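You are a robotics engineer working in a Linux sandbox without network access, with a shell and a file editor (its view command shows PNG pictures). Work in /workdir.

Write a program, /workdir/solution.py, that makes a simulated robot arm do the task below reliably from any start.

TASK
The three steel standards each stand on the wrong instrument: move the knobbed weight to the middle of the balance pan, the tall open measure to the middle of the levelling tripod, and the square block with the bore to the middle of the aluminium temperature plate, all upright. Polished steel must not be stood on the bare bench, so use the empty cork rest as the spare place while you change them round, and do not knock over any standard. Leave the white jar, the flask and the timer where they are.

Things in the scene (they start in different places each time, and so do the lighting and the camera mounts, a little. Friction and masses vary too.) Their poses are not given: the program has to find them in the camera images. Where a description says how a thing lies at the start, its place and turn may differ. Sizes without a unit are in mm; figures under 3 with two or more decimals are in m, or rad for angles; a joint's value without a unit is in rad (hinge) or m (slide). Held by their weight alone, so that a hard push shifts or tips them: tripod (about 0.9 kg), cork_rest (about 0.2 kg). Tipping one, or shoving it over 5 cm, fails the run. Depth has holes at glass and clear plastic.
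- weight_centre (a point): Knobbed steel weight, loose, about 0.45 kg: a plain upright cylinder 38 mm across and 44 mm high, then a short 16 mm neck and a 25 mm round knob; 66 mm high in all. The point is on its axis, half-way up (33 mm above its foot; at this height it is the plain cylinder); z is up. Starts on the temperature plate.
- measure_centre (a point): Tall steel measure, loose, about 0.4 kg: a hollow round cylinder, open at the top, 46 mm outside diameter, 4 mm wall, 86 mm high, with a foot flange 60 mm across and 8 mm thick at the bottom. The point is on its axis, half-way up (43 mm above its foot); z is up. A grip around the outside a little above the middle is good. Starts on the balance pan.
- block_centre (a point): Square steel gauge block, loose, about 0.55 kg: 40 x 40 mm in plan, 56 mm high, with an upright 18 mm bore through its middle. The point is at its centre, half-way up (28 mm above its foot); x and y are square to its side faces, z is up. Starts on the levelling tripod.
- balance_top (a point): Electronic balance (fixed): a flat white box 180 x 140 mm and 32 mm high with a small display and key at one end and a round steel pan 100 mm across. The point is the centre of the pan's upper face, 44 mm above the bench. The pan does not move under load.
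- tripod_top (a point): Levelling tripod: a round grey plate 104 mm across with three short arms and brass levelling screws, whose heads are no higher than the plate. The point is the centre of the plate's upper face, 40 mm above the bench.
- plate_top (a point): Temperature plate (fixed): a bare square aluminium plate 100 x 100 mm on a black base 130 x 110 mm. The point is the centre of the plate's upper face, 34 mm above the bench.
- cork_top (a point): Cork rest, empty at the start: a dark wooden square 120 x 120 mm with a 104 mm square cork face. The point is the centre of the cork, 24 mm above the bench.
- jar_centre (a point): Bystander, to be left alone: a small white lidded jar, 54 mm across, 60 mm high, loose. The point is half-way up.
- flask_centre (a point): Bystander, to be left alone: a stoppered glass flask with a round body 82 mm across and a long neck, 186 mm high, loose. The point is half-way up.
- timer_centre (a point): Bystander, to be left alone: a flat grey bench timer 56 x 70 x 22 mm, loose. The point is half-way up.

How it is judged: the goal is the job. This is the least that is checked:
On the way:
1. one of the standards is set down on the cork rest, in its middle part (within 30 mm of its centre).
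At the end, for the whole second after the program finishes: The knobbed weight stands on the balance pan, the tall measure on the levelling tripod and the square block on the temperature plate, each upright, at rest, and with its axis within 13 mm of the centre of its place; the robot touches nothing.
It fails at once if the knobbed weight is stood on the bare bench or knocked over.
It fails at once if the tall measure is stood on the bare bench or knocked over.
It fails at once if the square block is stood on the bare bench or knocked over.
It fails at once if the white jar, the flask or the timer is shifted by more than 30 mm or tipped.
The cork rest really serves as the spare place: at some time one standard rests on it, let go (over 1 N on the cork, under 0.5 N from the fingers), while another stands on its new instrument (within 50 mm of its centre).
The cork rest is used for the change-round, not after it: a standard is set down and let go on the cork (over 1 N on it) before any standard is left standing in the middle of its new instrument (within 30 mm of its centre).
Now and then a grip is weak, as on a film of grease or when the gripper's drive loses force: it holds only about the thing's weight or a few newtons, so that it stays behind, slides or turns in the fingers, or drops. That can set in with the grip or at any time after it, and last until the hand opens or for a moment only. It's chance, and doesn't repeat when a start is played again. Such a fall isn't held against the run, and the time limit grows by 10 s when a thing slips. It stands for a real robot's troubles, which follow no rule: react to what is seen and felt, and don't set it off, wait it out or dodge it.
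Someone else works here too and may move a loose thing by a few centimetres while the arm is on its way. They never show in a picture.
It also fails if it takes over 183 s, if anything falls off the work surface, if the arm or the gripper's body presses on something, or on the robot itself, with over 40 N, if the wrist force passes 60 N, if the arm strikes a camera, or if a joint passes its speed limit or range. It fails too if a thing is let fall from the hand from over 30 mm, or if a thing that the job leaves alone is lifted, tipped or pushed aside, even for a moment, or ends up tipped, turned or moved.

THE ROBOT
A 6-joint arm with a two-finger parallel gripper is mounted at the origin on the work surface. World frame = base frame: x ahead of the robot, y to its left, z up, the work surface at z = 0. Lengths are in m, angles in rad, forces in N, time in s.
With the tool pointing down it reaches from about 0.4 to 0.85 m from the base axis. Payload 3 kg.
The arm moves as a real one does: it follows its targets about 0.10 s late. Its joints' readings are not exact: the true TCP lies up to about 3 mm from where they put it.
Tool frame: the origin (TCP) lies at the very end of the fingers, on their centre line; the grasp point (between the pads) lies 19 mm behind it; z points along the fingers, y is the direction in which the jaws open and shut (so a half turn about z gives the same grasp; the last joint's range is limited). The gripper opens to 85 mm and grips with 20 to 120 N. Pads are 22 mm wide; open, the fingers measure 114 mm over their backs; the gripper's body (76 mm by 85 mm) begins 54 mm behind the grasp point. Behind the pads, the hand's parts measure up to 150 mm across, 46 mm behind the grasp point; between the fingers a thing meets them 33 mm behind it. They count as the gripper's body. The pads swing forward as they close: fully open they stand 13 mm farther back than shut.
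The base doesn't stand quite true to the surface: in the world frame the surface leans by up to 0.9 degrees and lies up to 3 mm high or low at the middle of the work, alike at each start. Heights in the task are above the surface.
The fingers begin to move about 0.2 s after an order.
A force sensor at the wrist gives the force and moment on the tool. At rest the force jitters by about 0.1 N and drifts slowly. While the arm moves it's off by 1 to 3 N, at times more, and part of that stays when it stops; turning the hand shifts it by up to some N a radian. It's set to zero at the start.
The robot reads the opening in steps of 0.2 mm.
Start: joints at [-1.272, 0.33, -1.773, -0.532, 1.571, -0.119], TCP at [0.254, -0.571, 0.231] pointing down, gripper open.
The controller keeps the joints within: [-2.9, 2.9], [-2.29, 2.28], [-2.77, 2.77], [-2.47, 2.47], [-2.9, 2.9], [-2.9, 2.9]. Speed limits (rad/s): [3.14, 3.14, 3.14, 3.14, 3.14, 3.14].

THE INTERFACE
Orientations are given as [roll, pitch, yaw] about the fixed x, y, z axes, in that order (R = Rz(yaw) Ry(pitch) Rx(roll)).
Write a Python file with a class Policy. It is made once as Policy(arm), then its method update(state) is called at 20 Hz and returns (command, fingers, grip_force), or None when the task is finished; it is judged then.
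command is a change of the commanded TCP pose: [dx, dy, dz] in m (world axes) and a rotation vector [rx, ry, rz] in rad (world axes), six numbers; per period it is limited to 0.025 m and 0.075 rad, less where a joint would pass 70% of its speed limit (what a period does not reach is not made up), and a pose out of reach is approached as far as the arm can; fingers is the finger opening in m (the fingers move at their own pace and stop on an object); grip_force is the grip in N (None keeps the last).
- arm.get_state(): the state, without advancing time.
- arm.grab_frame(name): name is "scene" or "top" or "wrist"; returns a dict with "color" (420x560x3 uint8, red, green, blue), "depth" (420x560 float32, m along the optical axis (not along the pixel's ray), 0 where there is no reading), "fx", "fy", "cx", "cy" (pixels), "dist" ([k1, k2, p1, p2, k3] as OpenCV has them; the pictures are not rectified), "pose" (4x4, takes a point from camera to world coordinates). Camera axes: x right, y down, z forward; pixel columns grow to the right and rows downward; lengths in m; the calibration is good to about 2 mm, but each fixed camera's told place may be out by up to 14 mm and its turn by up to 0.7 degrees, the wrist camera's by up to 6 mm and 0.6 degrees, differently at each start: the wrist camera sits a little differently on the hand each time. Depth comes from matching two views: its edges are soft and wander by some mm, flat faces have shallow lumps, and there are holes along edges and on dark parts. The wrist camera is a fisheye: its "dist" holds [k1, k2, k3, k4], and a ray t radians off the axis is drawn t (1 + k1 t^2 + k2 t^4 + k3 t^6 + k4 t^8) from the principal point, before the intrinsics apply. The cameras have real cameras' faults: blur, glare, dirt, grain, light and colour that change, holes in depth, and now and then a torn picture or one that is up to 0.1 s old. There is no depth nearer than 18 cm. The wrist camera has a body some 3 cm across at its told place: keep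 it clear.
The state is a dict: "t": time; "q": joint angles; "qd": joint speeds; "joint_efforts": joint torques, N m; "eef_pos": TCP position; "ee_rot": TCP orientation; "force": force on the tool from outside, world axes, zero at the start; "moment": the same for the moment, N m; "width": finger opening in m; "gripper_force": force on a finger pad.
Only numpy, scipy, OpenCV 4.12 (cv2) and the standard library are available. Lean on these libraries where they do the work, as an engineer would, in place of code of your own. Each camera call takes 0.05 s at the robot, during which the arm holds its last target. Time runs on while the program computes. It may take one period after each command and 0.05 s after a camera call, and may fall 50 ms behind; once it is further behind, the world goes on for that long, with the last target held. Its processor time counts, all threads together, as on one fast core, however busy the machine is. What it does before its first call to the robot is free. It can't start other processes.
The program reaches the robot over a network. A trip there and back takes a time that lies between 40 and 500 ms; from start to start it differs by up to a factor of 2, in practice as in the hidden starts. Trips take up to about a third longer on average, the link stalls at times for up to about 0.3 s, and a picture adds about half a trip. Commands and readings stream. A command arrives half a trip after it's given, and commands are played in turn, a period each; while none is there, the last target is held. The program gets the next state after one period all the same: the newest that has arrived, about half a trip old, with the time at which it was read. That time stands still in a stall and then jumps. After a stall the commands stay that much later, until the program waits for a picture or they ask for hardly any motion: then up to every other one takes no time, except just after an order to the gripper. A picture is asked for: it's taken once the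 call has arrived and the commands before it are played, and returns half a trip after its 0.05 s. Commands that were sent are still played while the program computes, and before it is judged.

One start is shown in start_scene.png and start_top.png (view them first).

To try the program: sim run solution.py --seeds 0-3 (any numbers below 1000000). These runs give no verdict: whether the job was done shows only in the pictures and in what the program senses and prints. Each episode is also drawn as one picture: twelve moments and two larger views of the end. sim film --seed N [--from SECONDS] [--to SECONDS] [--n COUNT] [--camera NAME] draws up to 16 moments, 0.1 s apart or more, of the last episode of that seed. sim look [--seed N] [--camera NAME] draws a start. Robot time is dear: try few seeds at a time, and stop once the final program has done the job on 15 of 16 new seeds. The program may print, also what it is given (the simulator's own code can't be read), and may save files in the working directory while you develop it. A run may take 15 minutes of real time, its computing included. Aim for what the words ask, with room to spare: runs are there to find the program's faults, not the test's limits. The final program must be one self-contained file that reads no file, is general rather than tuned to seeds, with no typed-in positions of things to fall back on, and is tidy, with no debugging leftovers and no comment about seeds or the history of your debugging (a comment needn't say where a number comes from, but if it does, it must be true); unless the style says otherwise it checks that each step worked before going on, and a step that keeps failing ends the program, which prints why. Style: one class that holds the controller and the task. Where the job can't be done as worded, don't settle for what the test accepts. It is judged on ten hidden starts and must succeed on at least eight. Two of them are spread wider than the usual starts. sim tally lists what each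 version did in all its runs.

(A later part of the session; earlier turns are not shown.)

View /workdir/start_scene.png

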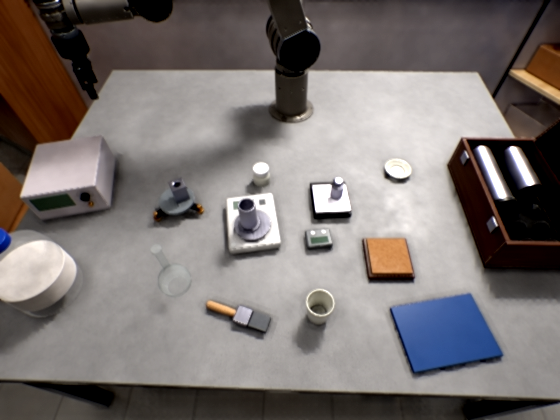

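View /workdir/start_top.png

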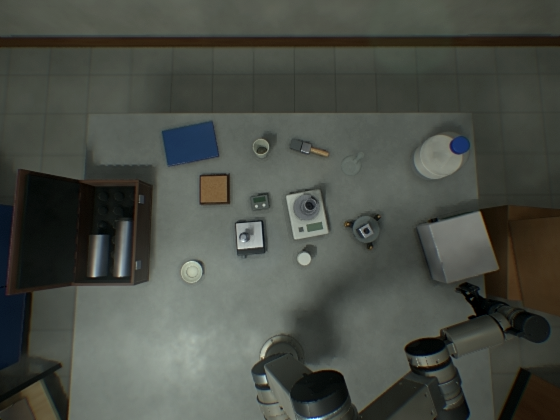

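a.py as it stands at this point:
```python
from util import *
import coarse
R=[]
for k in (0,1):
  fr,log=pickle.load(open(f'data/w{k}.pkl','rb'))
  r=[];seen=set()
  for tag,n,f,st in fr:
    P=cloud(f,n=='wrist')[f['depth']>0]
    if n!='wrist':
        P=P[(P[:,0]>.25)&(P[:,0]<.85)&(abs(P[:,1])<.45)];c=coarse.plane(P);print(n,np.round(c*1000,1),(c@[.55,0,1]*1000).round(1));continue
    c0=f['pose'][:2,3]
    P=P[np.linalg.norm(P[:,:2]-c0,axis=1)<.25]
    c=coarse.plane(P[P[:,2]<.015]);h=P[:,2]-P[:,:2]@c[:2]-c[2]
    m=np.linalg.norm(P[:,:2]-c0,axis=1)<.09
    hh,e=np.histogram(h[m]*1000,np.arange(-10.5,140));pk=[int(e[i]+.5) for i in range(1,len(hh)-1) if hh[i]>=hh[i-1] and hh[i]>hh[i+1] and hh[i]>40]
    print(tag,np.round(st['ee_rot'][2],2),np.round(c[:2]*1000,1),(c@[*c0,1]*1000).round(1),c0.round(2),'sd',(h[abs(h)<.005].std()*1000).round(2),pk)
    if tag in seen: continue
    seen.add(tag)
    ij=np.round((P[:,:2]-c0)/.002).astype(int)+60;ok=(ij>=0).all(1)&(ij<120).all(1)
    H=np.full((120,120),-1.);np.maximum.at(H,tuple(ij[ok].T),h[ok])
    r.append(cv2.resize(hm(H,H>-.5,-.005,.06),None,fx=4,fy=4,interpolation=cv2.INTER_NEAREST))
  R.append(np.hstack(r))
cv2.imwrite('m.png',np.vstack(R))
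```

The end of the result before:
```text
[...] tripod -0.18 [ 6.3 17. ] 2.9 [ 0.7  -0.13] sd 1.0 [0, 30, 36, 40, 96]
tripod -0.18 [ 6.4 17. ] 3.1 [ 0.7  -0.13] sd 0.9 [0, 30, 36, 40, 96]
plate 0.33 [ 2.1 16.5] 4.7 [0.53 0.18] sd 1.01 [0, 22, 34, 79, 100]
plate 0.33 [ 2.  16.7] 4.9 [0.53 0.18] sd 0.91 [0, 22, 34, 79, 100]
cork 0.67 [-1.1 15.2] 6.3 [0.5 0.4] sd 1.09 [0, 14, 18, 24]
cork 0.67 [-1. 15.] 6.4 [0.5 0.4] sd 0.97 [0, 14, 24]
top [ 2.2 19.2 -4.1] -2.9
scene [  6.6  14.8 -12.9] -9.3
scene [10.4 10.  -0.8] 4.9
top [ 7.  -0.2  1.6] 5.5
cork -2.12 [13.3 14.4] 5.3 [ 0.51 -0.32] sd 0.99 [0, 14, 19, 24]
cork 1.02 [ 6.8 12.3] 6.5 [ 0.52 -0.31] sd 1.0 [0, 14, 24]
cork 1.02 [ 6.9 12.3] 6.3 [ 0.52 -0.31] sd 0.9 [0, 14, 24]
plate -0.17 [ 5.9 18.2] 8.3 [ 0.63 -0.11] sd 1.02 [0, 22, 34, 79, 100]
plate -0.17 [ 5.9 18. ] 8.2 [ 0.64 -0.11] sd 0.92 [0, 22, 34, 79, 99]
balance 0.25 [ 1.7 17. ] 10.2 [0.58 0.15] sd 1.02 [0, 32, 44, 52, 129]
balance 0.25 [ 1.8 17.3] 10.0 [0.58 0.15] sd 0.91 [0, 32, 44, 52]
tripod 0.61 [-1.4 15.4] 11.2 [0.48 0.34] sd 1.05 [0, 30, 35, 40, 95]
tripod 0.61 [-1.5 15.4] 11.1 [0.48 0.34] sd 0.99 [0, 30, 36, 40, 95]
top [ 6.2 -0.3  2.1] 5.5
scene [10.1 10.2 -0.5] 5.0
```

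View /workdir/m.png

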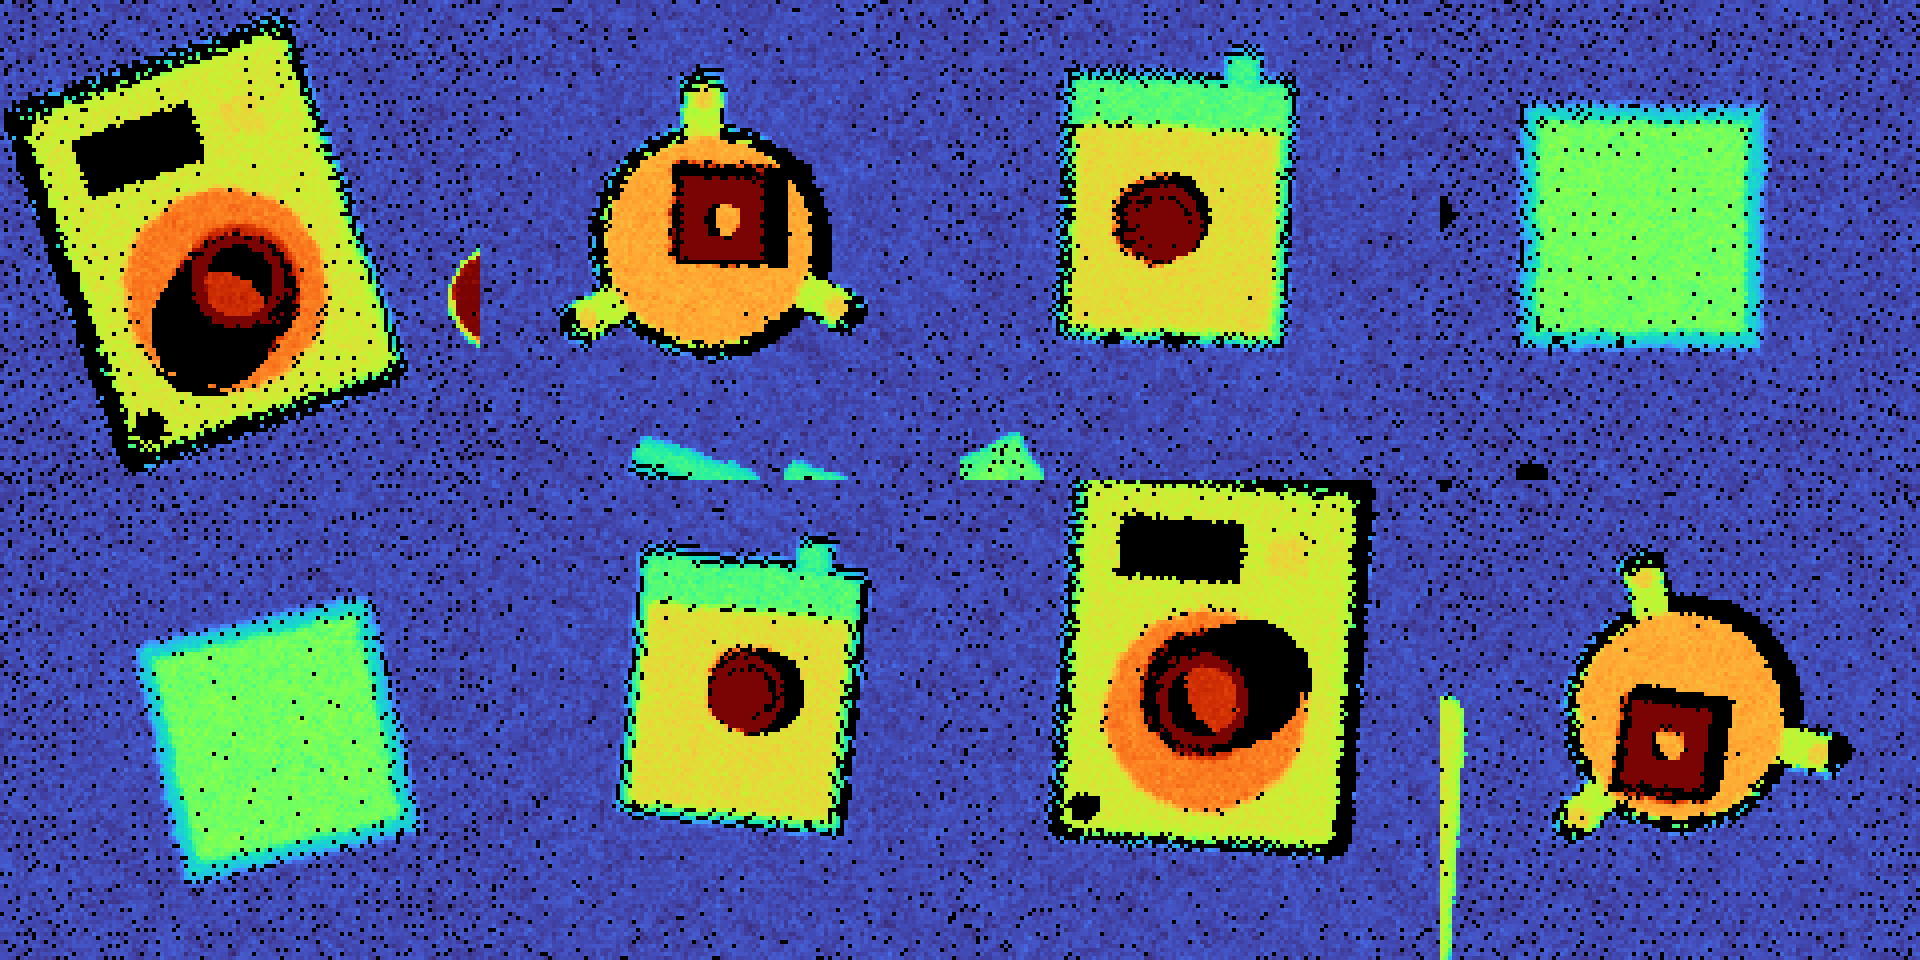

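```bash
cd /workdir; cat > solution.py <<'E'
"""Change three steel standards round between their instruments, by way of the cork rest.

A fixed camera gives the rough layout and an obstacle map. The wrist camera then finds each
flat top face by its height above the bench, just before it is needed. The task is a generator
that yields one motion command per control period. Lengths are in m, angles in rad.
"""
from types import SimpleNamespace as Record

import cv2
import numpy as np
from scipy import ndimage, sparse
from scipy.sparse.csgraph import dijkstra
from scipy.spatial.transform import Rotation

PERIOD = 0.05
OPEN = 0.085
GRASP_BACK = 0.019           # grasp point behind the TCP
GRIP, FIRM_GRIP, LIGHT_GRIP = 40.0, 120.0, 20.0
TRAVEL_Z = 0.22              # the empty hand clears the flask at this TCP height
CAMERA_AHEAD = 0.06          # the wrist camera looks straight down this far along tool x
HANG = 0.05                  # room under a carried standard, which may slide in the fingers
CENTRED = 0.007              # a standard farther than this from its mark is set down again
FLASK_HEIGHT = 0.19
TRIES = 4

# A face is (height, outline, half width, bore radius).
PLACES = {
    "balance": (0.044, "disc", 0.050, 0.0),
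    "cork": (0.024, "square", 0.052, 0.0),
    "plate": (0.034, "square", 0.050, 0.0),
    "tripod": (0.040, "disc", 0.052, 0.0),
}
# For the rough search: half length and width of the base, and how far its centre lies from the face's.
BASES = {"balance": (0.090, 0.070, 0.024), "cork": (0.060, 0.060, 0.0), "plate": (0.065, 0.055, 0.010)}
STANDARDS = {
    "block": Record(start="tripod", goal="plate", height=0.056, width=0.040, grasp=0.032, newtons=5.4,
                    faces=[(0.056, "square", 0.020, 0.009)]),
    "measure": Record(start="balance", goal="tripod", height=0.086, width=0.046, grasp=0.061, newtons=3.9,
                      faces=[(0.086, "disc", 0.023, 0.019)]),
    "weight": Record(start="plate", goal="balance", height=0.066, width=0.038, grasp=0.038, newtons=4.4,
                     faces=[(0.066, "disc", 0.0125, 0.0), (0.044, "disc", 0.019, 0.0125)]),
}
# Boxes around the open hand in the tool frame: x from, x to, half width in y, height above the TCP.
HAND = [(-0.012, 0.012, 0.057, 0.0), (-0.02, 0.02, 0.075, 0.04), (-0.04, 0.04, 0.045, 0.07),
        (0.0, 0.085, 0.02, 0.125)]

MAP_CELL = 0.004
MAP_XY = np.stack(np.meshgrid(np.arange(0.15, 0.95, MAP_CELL), np.arange(-0.7, 0.7, MAP_CELL), indexing="ij"), -1)


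class Policy:
    def __init__(self, arm):
        self.arm = arm
        self.state = None
        self.pos = self.rot = None           # commanded TCP pose
        self.fingers, self.grip = OPEN, GRIP
        self.rays = {}
        self.camera_shift = np.zeros(3)      # correction of the wrist camera's place, tool frame
        self.places, self.standards = {}, {}
        self.clutter = None                  # heights of everything but the standards, on MAP_XY
        self.map_shift = np.zeros(2)         # from the map's frame to the robot's
        self.script = self.run()

    def update(self, state):
        self.state = state
        try:
            return next(self.script), self.fingers, self.grip
        except StopIteration:
            self.say("done")
        except RuntimeError as error:
            self.say(f"giving up: {error}")
        return None

    def say(self, text):
        print(f"[{self.state['t']:6.1f} s] {text}")

    # ---------------------------------------------------------------- task

    def run(self):
        self.pos, self.rot = self.measured_pose()
        yield from self.survey()
        yield from self.transfer("block", "cork")
        for name in ("measure", "weight", "block"):
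            yield from self.transfer(name, STANDARDS[name].goal)
        for name in ("weight", "measure"):
            yield from self.transfer(name, STANDARDS[name].goal)

    def survey(self):
        """Find the layout with a fixed camera and calibrate the wrist camera against it."""
        for camera in ("top", "scene", "top"):
            self.map_bench(camera)
            if (yield from self.calibrate()):
                return
        raise RuntimeError("the instruments cannot be found")

    def calibrate(self):
        """See a fixed instrument from opposite hand turns: the mount's error changes sign."""
        name = min(("balance", "plate"), key=lambda n: self.places[n].xy[1])
        rough = self.places[name].xy
        seen = []
        for turn in (-np.pi / 2, np.pi / 2):
            yield from self.hover(rough, self.azimuth(rough) + turn)
            for _ in range(TRIES):
                view = self.look("wrist")
                found = self.find_place(view, name)
                if found:
                    break
            else:
                return False
            seen.append(np.r_[found.xy, view.plane @ [0.55, 0.0, 1.0]])
        mean = np.mean(seen, axis=0)
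        error = seen[1] - mean
        # Mid-bench lies within 3 mm of zero and the camera within 6 mm, so most of the rest is the camera's.
        error[2] = np.clip(0.7 * mean[2], -0.006, 0.006)
        self.camera_shift = self.rot.inv().apply(-error)
        self.map_shift = mean[:2] - rough
        for thing in (*self.places.values(), *self.standards.values()):
            thing.xy = thing.xy + self.map_shift
            thing.bench = mean[2] - error[2]
        self.say(f"wrist camera corrected by {np.round(self.camera_shift * 1000, 1)} mm")
        return True

    def transfer(self, name, place):
        """Work on one standard until it is seen standing in the middle of the place."""
        for attempt in range(TRIES + 2):
            thing = yield from self.inspect(name)
            if thing.on == place:
                miss = np.linalg.norm(thing.xy - self.places[place].xy)
                self.say(f"{name} stands on the {place}, {miss * 1000:.1f} mm from its centre")
                if miss < (2.5 * CENTRED if place == "cork" else CENTRED):
                    return
            if attempt > TRIES:
                break
            held = yield from self.pick(name)
            if held and (yield from self.carry(held, place)):
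                yield from self.set_down(held, place)
            yield from self.release()
        raise RuntimeError(f"the {name} could not be brought to the {place}")

    def inspect(self, name):
        """Look down on a standard and on what it stands on."""
        thing = self.standards[name]
        for attempt in range(TRIES):
            yield from self.hover(thing.xy, self.nearest_yaw(self.yaw() + 0.7 * attempt, thing.xy, 2 * np.pi))
            view = self.look("wrist")
            if not self.find_standard(view, name, 0.1):
                continue
            thing.on = None
            for place, known in self.places.items():
                if abs(PLACES[place][0] - thing.level) < 0.001 and np.linalg.norm(known.xy - thing.xy) < 0.13:
                    found = self.find_place(view, place)
                    if found:
                        self.places[place], thing.on = found, place
            if thing.on or thing.level not in [face[0] for face in PLACES.values()]:
                return thing
        raise RuntimeError(f"the {name} cannot be seen standing upright")

    def pick(self, name):
        """Grip a standard and lift it a little. Returns what is known of the hold, or None."""
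        spec, thing = STANDARDS[name], self.standards[name]
        for _ in range(TRIES):
            aim = thing.xy
            foot = thing.bench + thing.level
            turns = thing.yaw + np.arange(4) * np.pi / 2 if name == "block" else None
            rot = self.down(self.free_yaw(name, aim, thing.level + spec.grasp - GRASP_BACK, turns))
            yield from self.move([*aim, self.pos[2]], rot)
            yield from self.move([*aim, foot + spec.height + 0.055])
            yield from self.settle()
            seen = self.find_standard(self.look("wrist"), name, 0.06)
            if seen and np.linalg.norm(thing.xy - aim) < 0.006:
                break
            self.say(f"the {name} is not where it was seen")
            yield from self.move([*self.pos[:2], TRAVEL_Z])
        else:
            return None
        foot = thing.bench + thing.level
        rest = self.state["force"]
        if not (yield from self.move([*thing.xy, foot + spec.grasp - GRASP_BACK], speed=0.1,
                                     stop=lambda: np.linalg.norm(self.state["force"] - rest) > 10)):
            self.say(f"the fingers met something on the way to the {name}")
            return None
        yield from self.settle()
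        empty = yield from self.felt_force()
        yield from self.close()
        held = Record(name=name, spec=spec, empty=empty, width=self.state["width"], drop=self.pos[2] - foot)
        if abs(held.width - spec.width) > 0.005:
            self.say(f"the fingers closed to {held.width * 1000:.1f} mm, not on the {name}")
            return None
        self.look("wrist")
        yield from self.move(self.pos + [0, 0, 0.012], speed=0.04)
        yield from self.settle()
        held.newtons = empty - (yield from self.felt_force())
        self.look("wrist")
        self.say(f"{name} gripped at {held.width * 1000:.1f} mm, weighs {held.newtons:.1f} N")
        if held.newtons < 0.5 * spec.newtons:
            self.say(f"the {name} stayed behind")
            yield from self.move(self.pos - [0, 0, 0.012], speed=0.03)
            return None
        return held

    def carry(self, held, place):
        """Bring the held standard over the middle of the place. False if it is lost on the way."""
        thing = self.standards[held.name]
        goal = self.places[place]
        route, clear = self.plan_route(held, goal.xy)
        height = goal.bench + clear + held.drop
        rot = self.down(self.free_yaw(held.name, goal.xy, PLACES[place][0] + held.drop))
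        lost = lambda: self.state["width"] < 0.012
        arrived = ((yield from self.move([*self.pos[:2], height], speed=0.12, stop=lost))
                   and (yield from self.follow(np.c_[route, np.full(len(route), height)], rot, 0.28, lost, 0.6)))
        if arrived:
            yield from self.settle()
            view = self.look("wrist")
            found = self.find_place(view, place)
            self.say(f"dest {found and np.round((found.xy - goal.xy) * 1000, 1)} {found and round(found.score, 2)} clear {clear:.3f}")
            if found and np.linalg.norm(found.xy - goal.xy) > 0.005:
                self.places[place] = found
            if found:
                self.places[place].bench = found.bench
        thing.xy = self.state["eef_pos"][:2]
        if not arrived:
            self.say(f"the {held.name} fell from the hand")
        return arrived

    def set_down(self, held, place):
        """Lower the held standard until the place takes its weight."""
        goal = self.places[place]
        touch = goal.bench + PLACES[place][0] + held.drop
        self.standards[held.name].xy = goal.xy
        yield from self.move([*goal.xy, self.pos[2]], speed=0.1)
        yield from self.move([*goal.xy, touch + HANG], speed=0.1)
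        yield from self.settle()
        loaded = yield from self.felt_force()
        self.grip = LIGHT_GRIP
        while self.pos[2] > touch - 0.008 and self.state["force"][2] - loaded < 3.0:
            yield self.step(self.pos - [0, 0, (0.014 if self.pos[2] > touch + 0.003 else 0.005) * PERIOD], self.rot)
        self.say(f"touch at {(self.state['eef_pos'][2] - touch) * 1000:.1f} cmd {(self.pos[2] - touch) * 1000:.1f}")
        yield self.step([*self.pos[:2], self.state["eef_pos"][2]], self.rot)
        yield from self.wait(0.3)

    def release(self):
        """Open the hand and take it straight up."""
        self.fingers, self.grip = OPEN, GRIP
        if not (yield from self.wait(4.0, lambda: self.state["width"] > OPEN - 0.004)):
            raise RuntimeError("the hand does not open")
        yield from self.move([*self.pos[:2], TRAVEL_Z], speed=0.25)

    # ---------------------------------------------------------------- controller

    def measured_pose(self):
        return np.array(self.state["eef_pos"]), Rotation.from_euler("xyz", self.state["ee_rot"])

    @staticmethod
    def down(yaw):
        return Rotation.from_euler("xyz", [np.pi, 0.0, yaw])

    @staticmethod
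    def azimuth(xy):
        return np.arctan2(xy[1], xy[0])

    @staticmethod
    def wrap(angle, period=2 * np.pi):
        return (angle + period / 2) % period - period / 2

    def yaw(self):
        """The commanded turn of the jaws, unwrapped as the last joint is."""
        jaws, base = self.rot.apply([0, 1, 0]), self.azimuth(self.pos)
        return base + self.wrap(np.arctan2(jaws[0], -jaws[1]) - base)

    def nearest_yaw(self, yaw, xy, period):
        base = self.azimuth(xy)
        return base + np.clip(self.wrap(yaw - base, period), -1.8, 1.8)

    def step(self, pos, rot):
        """The command that takes the commanded pose to the given one."""
        command = np.r_[pos - self.pos, (rot * self.rot.inv()).as_rotvec()]
        self.pos, self.rot = np.array(pos), rot
        return command

    def follow(self, points, rot, speed, stop=None, accel=1.2):
        """Run smoothly along a polyline while turning to rot. False if stop() ended it early."""
        points = np.vstack([self.pos, points])
        along = np.r_[0, np.cumsum(np.linalg.norm(np.diff(points, axis=0), axis=1) + 1e-9)]
        # The turn about the vertical goes by way of the radial direction, never through the last joint's stop.
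        start, base = self.rot, self.azimuth(points[-1])
        jaws = rot.apply([0, 1, 0])
        spin = base + self.wrap(np.arctan2(jaws[0], -jaws[1]) - base) - self.yaw()
        tilt = (start.inv() * Rotation.from_rotvec([0, 0, -spin]) * rot).as_rotvec()
        angle = np.hypot(spin, np.linalg.norm(tilt))
        duration = max(1.5 * along[-1] / speed, np.sqrt(6 * along[-1] / accel), 1.5 * angle / 1.35, np.sqrt(angle))
        count = int(duration / PERIOD) + 1
        for u in np.arange(1, count + 1) / count:
            if stop and stop():
                return False
            s = u * u * (3 - 2 * u)
            pos = np.array([np.interp(s * along[-1], along, axis) for axis in points.T])
            yield self.step(pos, Rotation.from_rotvec([0, 0, s * spin]) * start * Rotation.from_rotvec(s * tilt))
        return True

    def move(self, pos, rot=None, speed=0.38, stop=None):
        return (yield from self.follow([pos], self.rot if rot is None else rot, speed, stop))

    def hover(self, xy, yaw):
        """Stop at travel height with the wrist camera over xy, going round the base."""
        goal = xy - CAMERA_AHEAD * np.array([np.cos(yaw), np.sin(yaw)])
        radii = np.linspace(np.linalg.norm(self.pos[:2]), np.linalg.norm(goal), 20)
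        angles = np.linspace(self.azimuth(self.pos), self.azimuth(goal), 20)
        arc = np.c_[radii * np.cos(angles), radii * np.sin(angles), np.linspace(self.pos[2], TRAVEL_Z, 20)]
        yield from self.follow(arc, self.down(yaw), 0.42)
        yield from self.settle()

    def wait(self, seconds, until=None):
        """Hold still for a time, or until a condition is met. True if it was."""
        for _ in range(round(seconds / PERIOD)):
            if until and until():
                return True
            yield np.zeros(6)
        return False

    def settle(self):
        """Wait for the arm to come to rest on its target, making up any motion that was cut short."""
        def arrived():
            pos, rot = self.measured_pose()
            return (np.linalg.norm(pos - self.pos) < 0.002 and (rot * self.rot.inv()).magnitude() < 0.01
                    and np.abs(self.state["qd"]).max() < 0.015)

        for _ in range(2):
            if (yield from self.wait(2.5, arrived)):
                return
            target = self.pos, self.rot
            self.pos, self.rot = self.measured_pose()
            self.say(f"resync {self.pos - target[0]}")
            yield from self.move(*target, speed=0.1)
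        raise RuntimeError("the arm does not reach its target")

    def close(self):
        """Close the fingers until they have come to rest."""
        self.fingers = 0.0
        widths = {}

        def resting():
            widths[self.state["t"]] = self.state["width"]
            last = list(widths.values())[-5:]
            return len(last) == 5 and last[0] < OPEN - 0.004 and np.ptp(last) < 0.0005

        yield from self.wait(4.0, resting)

    def felt_force(self):
        """The vertical force on the hand, averaged over a moment."""
        readings = []
        for _ in range(4):
            yield np.zeros(6)
            readings.append(self.state["force"][2])
        return np.mean(readings)

    # ---------------------------------------------------------------- keeping clear

    def obstacles(self, without):
        """The height map with every standard but one drawn in where it was last seen."""
        heights = self.clutter.copy()
        for name, thing in self.standards.items():
            if name != without:
                near = np.linalg.norm(MAP_XY + self.map_shift - thing.xy, axis=-1) < 0.03
                heights[near] = thing.level + STANDARDS[name].height
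        return heights

    def free_yaw(self, name, xy, tcp_height, turns=None):
        """The turn of the hand that leaves most room around it at xy, for little turning."""
        heights = self.obstacles(name)
        offsets = MAP_XY + self.map_shift - xy
        near = (np.linalg.norm(offsets, axis=-1) < 0.2) & (heights > tcp_height - 0.004)
        offsets, heights = offsets[near], heights[near]
        base = self.azimuth(xy)
        turns = np.linspace(-1.6, 1.6, 17) if turns is None else self.wrap(turns - base)

        def merit(yaw):
            x, y = (offsets @ [[np.cos(yaw), -np.sin(yaw)], [np.sin(yaw), np.cos(yaw)]]).T
            room = 0.06
            for back, front, side, above in HAND:
                gap = np.hypot(np.clip(x, back, front) - x, np.maximum(np.abs(y) - side, 0))
                room = gap[heights > tcp_height + above - 0.015].min(initial=room)
            return room - 0.003 * abs(yaw - self.yaw()) - 0.003 * abs(yaw - base)

        return max(base + turns[np.abs(turns) < 2.4], key=merit)

    def plan_route(self, held, goal):
        """A route over free bench where there is one, and the height its standard's foot must keep."""
        heights = self.obstacles(held.name)
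        coarse = ndimage.maximum_filter(heights, 3)[::3, ::3]
        cells = MAP_XY[::3, ::3] + self.map_shift

        def spread(image, radius):
            size = 2 * round(radius / (3 * MAP_CELL)) + 1
            return cv2.dilate(image, cv2.getStructuringElement(cv2.MORPH_ELLIPSE, (size, size)))

        under = spread(coarse, 0.06)
        needed = np.maximum.reduce([np.minimum(under + HANG, 0.21), spread(coarse, 0.08) + 0.015,
                                    spread(coarse, 0.12) - held.drop - 0.025])
        radius = np.linalg.norm(cells, axis=-1)
        cost = (1 + 2.0 * (under > 0.012) + 100 * np.maximum(needed - 0.1, 0) + 30 * ((radius < 0.37) | (radius > 0.8)))
        cost = ndimage.gaussian_filter(cost, 1.0).ravel()
        index = np.arange(cost.size).reshape(coarse.shape)
        pairs = [(index[1:], index[:-1]), (index[:, 1:], index[:, :-1]),
                 (index[1:, 1:], index[:-1, :-1]), (index[1:, :-1], index[:-1, 1:])]
        a, b = (np.concatenate([pair[k].ravel() for pair in pairs]) for k in (0, 1))
        cells = cells.reshape(-1, 2)
        graph = sparse.csr_matrix(((cost[a] + cost[b]) * np.linalg.norm(cells[a] - cells[b], axis=1), (a, b)),
                                  shape=(cost.size, cost.size))

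        def cell_at(xy):
            return np.linalg.norm(cells - xy, axis=1).argmin()

        _, onward = dijkstra(graph, directed=False, indices=cell_at(goal), return_predecessors=True)
        path = [cell_at(self.pos[:2])]
        while onward[path[-1]] >= 0:
            path.append(onward[path[-1]])
        route = np.vstack([self.pos[:2], cells[path[1:-1]], goal])
        padded = np.pad(route, ((12, 12), (0, 0)), "reflect", reflect_type="odd")
        route = ndimage.gaussian_filter1d(padded, 3.0, axis=0)[12:-12]
        return route, max(needed.flat[cell_at(xy)] for xy in route)

    # ---------------------------------------------------------------- seeing

    def look(self, camera):
        """Take a picture and turn its depth into heights above the bench."""
        frame = self.arm.grab_frame(camera)
        matrix = np.array([[frame["fx"], 0, frame["cx"]], [0, frame["fy"], frame["cy"]], [0, 0, 1]])
        view = Record(fisheye=camera == "wrist", matrix=matrix, dist=np.asarray(frame["dist"], float),
                      pose=np.array(frame["pose"]), color=frame["color"])
        depth = np.where(frame["depth"] > 0, frame["depth"], np.nan)
        if camera not in self.rays:
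            pixels = np.indices(depth.shape, float)[::-1].reshape(2, -1).T[:, None]
            lens = cv2.fisheye if view.fisheye else cv2
            flat = lens.undistortPoints(np.ascontiguousarray(pixels), matrix, view.dist)
            self.rays[camera] = np.dstack([flat.reshape(*depth.shape, 2), np.ones(depth.shape)])
        if view.fisheye:
            view.pose[:3, 3] += self.rot.apply(self.camera_shift)
        view.points = (self.rays[camera] * depth[..., None]) @ view.pose[:3, :3].T + view.pose[:3, 3]
        points = view.points[::3, ::3].reshape(-1, 3)
        centre, reach = (view.pose[:2, 3], 0.25) if view.fisheye else (MAP_XY.mean(axis=(0, 1)), 0.4)
        points = points[(np.linalg.norm(points[:, :2] - centre, axis=1) < reach) & (np.abs(points[:, 2]) < 0.035)]
        view.plane = np.zeros(3)
        if len(points) > 100:
            basis = np.c_[points[:, :2], np.ones(len(points))]
            view.plane[2] = np.percentile(points[:, 2], 35)
            for band in (0.012, 0.008, 0.005, 0.004, 0.004):
                on = np.abs(points[:, 2] - basis @ view.plane) < band
                view.plane = np.linalg.lstsq(basis[on], points[on, 2], rcond=None)[0]
        view.heights = (view.points[..., 2] - view.points[..., :2] @ view.plane[:2] - view.plane[2]).astype(np.float32)
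        return view

    @staticmethod
    def section(view, xy, level):
        """The height seen along the line of sight through each point xy at a level above the bench."""
        world = np.dstack([xy, xy @ view.plane[:2] + view.plane[2] + level])
        local = ((world - view.pose[:3, 3]) @ view.pose[:3, :3]).reshape(-1, 1, 3)
        if view.fisheye:
            pixels = cv2.fisheye.distortPoints(local[..., :2] / local[..., 2:], view.matrix, view.dist)
        else:
            pixels = cv2.projectPoints(local, np.zeros(3), np.zeros(3), view.matrix, view.dist)[0]
        return cv2.remap(view.heights, pixels.reshape(xy.shape).astype(np.float32), None, cv2.INTER_NEAREST,
                         borderValue=np.nan)

    @staticmethod
    def grid(reach, cell, yaw=0.0):
        """Coordinates of a square of cells about the origin, in axes turned by yaw."""
        ticks = np.arange(-round(reach / cell), round(reach / cell) + 1) * cell
        xy = np.stack(np.meshgrid(ticks, ticks, indexing="ij"), -1)
        return xy @ [[np.cos(yaw), -np.sin(yaw)], [np.sin(yaw), np.cos(yaw)]]

    @staticmethod
    def share(image, mask):
        """The mean of the image under the mask, for every position of the mask."""
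        return cv2.filter2D(image.astype(np.float32), -1, (mask / mask.sum()).astype(np.float32),
                            borderType=cv2.BORDER_CONSTANT)

    def map_bench(self, camera):
        """Rough places of the instruments and the obstacle map, from a fixed camera."""
        views = [self.look(camera) for _ in range(3)]
        stack = np.ma.masked_invalid([self.section(view, MAP_XY, 0.035) for view in views])
        heights = np.ma.median(stack, axis=0).filled(np.nan)
        reachable = np.abs(np.linalg.norm(MAP_XY, axis=-1) - 0.6) < 0.3
        taken = np.zeros(heights.shape, bool)
        for name, (level, _, half, _) in PLACES.items():
            # What rises above an instrument's top is its standard; the cork has none.
            hidden = (heights > level + 0.012) * (name != "cork")
            top = np.maximum(np.exp(-((np.nan_to_num(heights) - level) / 0.007) ** 2), 0.7 * hidden)
            body = np.exp(-((np.nan_to_num(heights) - (level - 0.012)) / 0.008) ** 2)
            best = 0.0
            for yaw in np.radians(np.arange(0, {"tripod": 1, "cork": 90}.get(name, 360), 12)):
                x, y = np.moveaxis(self.grid(0.16, MAP_CELL, yaw), -1, 0)
                face = (np.hypot(x, y) if PLACES[name][1] == "disc" else np.maximum(abs(x), abs(y))) - half
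                base = face
                if name in BASES:
                    length, width, offset = BASES[name]
                    base = np.maximum(abs(x - offset) - length, abs(y) - width)
                score = self.share(top, face < -0.004) * self.share(heights < 0.012, abs(base - 0.014) < 0.006)
                if name == "balance":
                    score *= self.share(body, (base < -0.004) & (face > 0.004)) ** 0.5
                elif name == "plate":
                    score *= self.share(heights > 0.015, (base < -0.004) & (face > 0.004)) ** 0.5
                score = np.where(reachable & ~taken, np.nan_to_num(score), 0)
                if score.max() >= best:
                    best, xy = score.max(), MAP_XY.reshape(-1, 2)[score.argmax()]
            self.places[name] = Record(xy=xy, bench=0.0, score=best)
            taken |= np.linalg.norm(MAP_XY - xy, axis=-1) < 0.1
        self.clutter = self.plan_view(views[-1])
        # Glass gives no depth: a wide hole is a flask, with its neck in the middle.
        disc = cv2.getStructuringElement(cv2.MORPH_ELLIPSE, (13, 13))
        neck = cv2.erode(np.isnan(heights).astype(np.uint8), disc)
        self.clutter = np.maximum.reduce([self.clutter, 0.09 * cv2.dilate(neck, disc), FLASK_HEIGHT * neck])
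        for name, spec in STANDARDS.items():
            xy, level = self.places[spec.start].xy, PLACES[spec.start][0]
            near = np.linalg.norm(MAP_XY - xy, axis=-1) < 0.072
            self.clutter[near] = np.minimum(self.clutter[near], level)
            self.standards[name] = Record(xy=xy, yaw=0.0, level=level, bench=0.0, on=spec.start)

    @staticmethod
    def plan_view(view):
        """The highest point seen over each cell of the map."""
        seen = (view.heights > 0) & (view.heights < 0.35)
        i, j = np.round((view.points[seen, :2] - MAP_XY[0, 0]) / MAP_CELL).astype(int).T
        inside = (i >= 0) & (i < MAP_XY.shape[0]) & (j >= 0) & (j < MAP_XY.shape[1])
        heights = np.zeros(MAP_XY.shape[:2], np.float32)
        np.maximum.at(heights, (i[inside], j[inside]), view.heights[seen][inside])
        return cv2.medianBlur(heights, 3)

    def match(self, view, faces, level, near, span, cell):
        """The best fit, within span of near, of flat faces that drop away all round their edges."""
        xy = near + self.grid(span + max(face[2] for face in faces) * 1.5 + 0.01, cell)
        allowed = np.linalg.norm(xy - near, axis=-1) < span
        sections = [self.section(view, xy, level + face[0]) - level - face[0] for face in faces]
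        best = Record(score=-1.0)
        for yaw in np.radians(np.arange(0, 90 if faces[0][1] == "square" else 1, 3)):
            scores = []
            for (_, outline, half, bore), rise in zip(faces, sections):
                x, y = np.moveaxis(self.grid(1.5 * half + 0.01, cell, yaw), -1, 0)
                edge = (np.hypot(x, y) if outline == "disc" else np.maximum(abs(x), abs(y))) - half
                on, below = np.abs(rise) < 0.004, rise < -0.006
                inside = self.share(on - 1.0 * below, (edge < 0) & (edge > -0.012) & (np.hypot(x, y) >= bore))
                outside = self.share(below - 1.0 * on, (edge > 0) & (edge < 0.008))
                scores.append(np.sqrt(np.maximum(inside, 0) * np.maximum(outside, 0)))
            score = cv2.GaussianBlur(np.mean(scores, axis=0), (0, 0), 0.7) * allowed
            if score.max() > best.score:
                spot = xy.reshape(-1, 2)[score.argmax()]
                best = Record(score=score.max(), xy=spot, yaw=yaw, level=level, bench=view.plane @ [*spot, 1.0])
        return best

    def find_place(self, view, name):
        """Where the top of an instrument or of the cork rest is, or None."""
        found = self.match(view, [PLACES[name]], 0.0, self.places[name].xy, 0.08, 0.0015)
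        return found if found.score > 0.25 else None

    def find_standard(self, view, name, span):
        """Look for the standard upright near its last place, and note where it is. True if seen."""
        thing = self.standards[name]
        levels = {0.0, *(face[0] for face in PLACES.values())}
        fits = [self.match(view, STANDARDS[name].faces, level, thing.xy, span, 0.0015) for level in levels]
        found = max(fits, key=lambda fit: fit.score)
        self.say(f"{name} {[(f.level, round(float(f.score), 2)) for f in fits]} moved {np.round((found.xy - thing.xy) * 1000, 1)}")
        if found.score < 0.35:
            return False
        vars(thing).update(vars(found))
        return True
E
cat > off.py <<'E'
import pickle,sys,time,numpy as np,cv2
from solution import *
class Arm:
    def grab_frame(s,n): return s.f
for k in (0,1):
    fr,log=pickle.load(open(f'data/w{k}.pkl','rb'))
    a=Arm();p=Policy(a);p.state={'t':0}
    for i in (0,1):
        a.f=fr[i][2];t=time.time();p.map_bench(fr[i][1]);print(fr[i][1],{n:(v.xy.round(3),round(float(v.score),2)) for n,v in p.places.items()},time.time()-t)
    cv2.imwrite(f'm{k}.png',cv2.resize(np.clip(p.clutter*1300,0,255).astype(np.uint8),None,fx=3,fy=3))
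    for tag,n,f,st in fr:
        if n!='wrist':continue
        a.f=f;p.state=st;p.pos,p.rot=p.measured_pose();t=time.time();v=p.look('wrist');t1=time.time();r=p.find_place(v,tag);t2=time.time()
        print(tag,r.xy.round(4),r.score.round(2),round(t1-t,2),round(t2-t1,2))
        for s,sp in STANDARDS.items():
            if sp.start==tag: p.find_standard(v,s,.1);print('   ',time.time()-t2)
E
OMP_NUM_THREADS=1 python3 off.py
```

View /workdir/m0.png

```text
scene {'balance': (array([ 0.35 , -0.288]), 0.44), 'cork': (array([0.51 , 0.368]), 0.78), 'plate': (array([0.522, 0.16 ]), 0.69), 'tripod': (array([ 0.706, -0.14 ]), 0.61)} 0.790142297744751
top {'balance': (array([ 0.354, -0.26 ]), 0.51), 'cork': (array([0.494, 0.388]), 0.87), 'plate': (array([0.514, 0.18 ]), 0.78), 'tripod': (array([ 0.694, -0.124]), 0.6)} 0.7430241107940674
balance [ 0.3765 -0.2795] 0.76 0.02 0.01
[   4.1 s] measure [(0.0, 0.07), (0.034, 0.09), (0.044, 0.51), (0.04, 0.43), (0.024, 0.05)] moved [ 18.  -13.5]
    0.03657412528991699
balance [ 0.363 -0.278] 0.75 0.01 0.01
[   9.9 s] measure [(0.0, 0.05), (0.034, 0.12), (0.044, 0.51), (0.04, 0.45), (0.024, 0.07)] moved [-13.5   3. ]
    0.03657197952270508
balance [ 0.363 -0.278] 0.68 0.01 0.01
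[  11.0 s] measure [(0.0, 0.07), (0.034, 0.12), (0.044, 0.37), (0.04, 0.29), (0.024, 0.1)] moved [0. 0.]
    0.037011146545410156
tripod [ 0.703  -0.1315] 0.77 0.01 0.01
[  14.6 s] block [(0.0, 0.0), (0.034, 0.16), (0.044, 0.46), (0.04, 0.71), (0.024, 0.03)] moved [-1.5 -1.5]
    0.6106867790222168
tripod [ 0.703  -0.1315] 0.72 0.01 0.01
[  15.7 s] block [(0.0, 0.03), (0.034, 0.1), (0.044, 0.51), (0.04, 0.73), (0.024, 0.02)] moved [0. 0.]
    0.6139082908630371
plate [0.5215 0.1695] 0.85 0.01 0.19
[  19.1 s] weight [(0.0, 0.03), (0.034, 0.66), (0.044, 0.0), (0.04, 0.04), (0.024, 0.01)] moved [  3.  -16.5]
    0.056474924087524414
plate [0.52   0.1695] 0.85 0.01 0.2
[  20.2 s] weight [(0.0, 0.02), (0.034, 0.64), (0.044, 0.0), (0.04, 0.02), (0.024, 0.03)] moved [0. 0.]
    0.05572199821472168
cork [0.494  0.3805] 0.88 0.01 0.19
cork [0.494  0.3805] 0.88 0.01 0.2
scene {'balance': (array([0.586, 0.152]), 0.55), 'cork': (array([ 0.534, -0.304]), 0.9), 'plate': (array([ 0.65, -0.1 ]), 0.79), 'tripod': (array([0.482, 0.336]), 0.54)} 0.7288050651550293
top {'balance': (array([0.574, 0.144]), 0.58), 'cork': (array([ 0.514, -0.308]), 0.88), 'plate': (array([ 0.626, -0.108]), 0.76), 'tripod': (array([0.474, 0.332]), 0.61)} 0.6955583095550537
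cork [ 0.517 -0.305] 0.88 0.02 0.19
cork [ 0.5155 -0.308 ] 0.87 0.01 0.2
cork [ 0.5155 -0.308 ] 0.89 0.01 0.2
plate [ 0.629  -0.1005] 0.86 0.01 0.18
[  14.6 s] weight [(0.0, 0.01), (0.034, 0.64), (0.044, 0.0), (0.04, 0.0), (0.024, 0.02)] moved [-6. 12.]
    0.055161237716674805
plate [ 0.629 -0.102] 0.85 0.01 0.18
[  15.7 s] weight [(0.0, 0.02), (0.034, 0.6), (0.044, 0.0), (0.04, 0.0), (0.024, 0.04)] moved [ 0.  -1.5]
    0.055673837661743164
balance [0.577 0.153] 0.72 0.01 0.01
[  18.5 s] measure [(0.0, 0.02), (0.034, 0.06), (0.044, 0.5), (0.04, 0.54), (0.024, 0.07)] moved [-1.5  7.5]
    0.03561043739318848
balance [0.577  0.1515] 0.63 0.01 0.01
[  19.6 s] measure [(0.0, 0.05), (0.034, 0.09), (0.044, 0.0), (0.04, 0.02), (0.024, 0.04)] moved [0. 0.]
    0.031889915466308594
tripod [0.4785 0.3395] 0.76 0.01 0.01
[  22.1 s] block [(0.0, 0.01), (0.034, 0.19), (0.044, 0.3), (0.04, 0.71), (0.024, 0.04)] moved [18.   1.5]
    0.5977354049682617
tripod [0.4785 0.3395] 0.72 0.01 0.01
[  23.1 s] block [(0.0, 0.02), (0.034, 0.17), (0.044, 0.28), (0.04, 0.67), (0.024, 0.02)] moved [1.5 0. ]
    0.5813868045806885
/workdir/solution.py:499: RuntimeWarning: invalid value encountered in sqrt
  score *= self.share(body, (base < -0.004) & (face > 0.004)) ** 0.5
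/workdir/solution.py:501: RuntimeWarning: invalid value encountered in sqrt
  score *= self.share(heights > 0.015, (base < -0.004) & (face > 0.004)) ** 0.5
```

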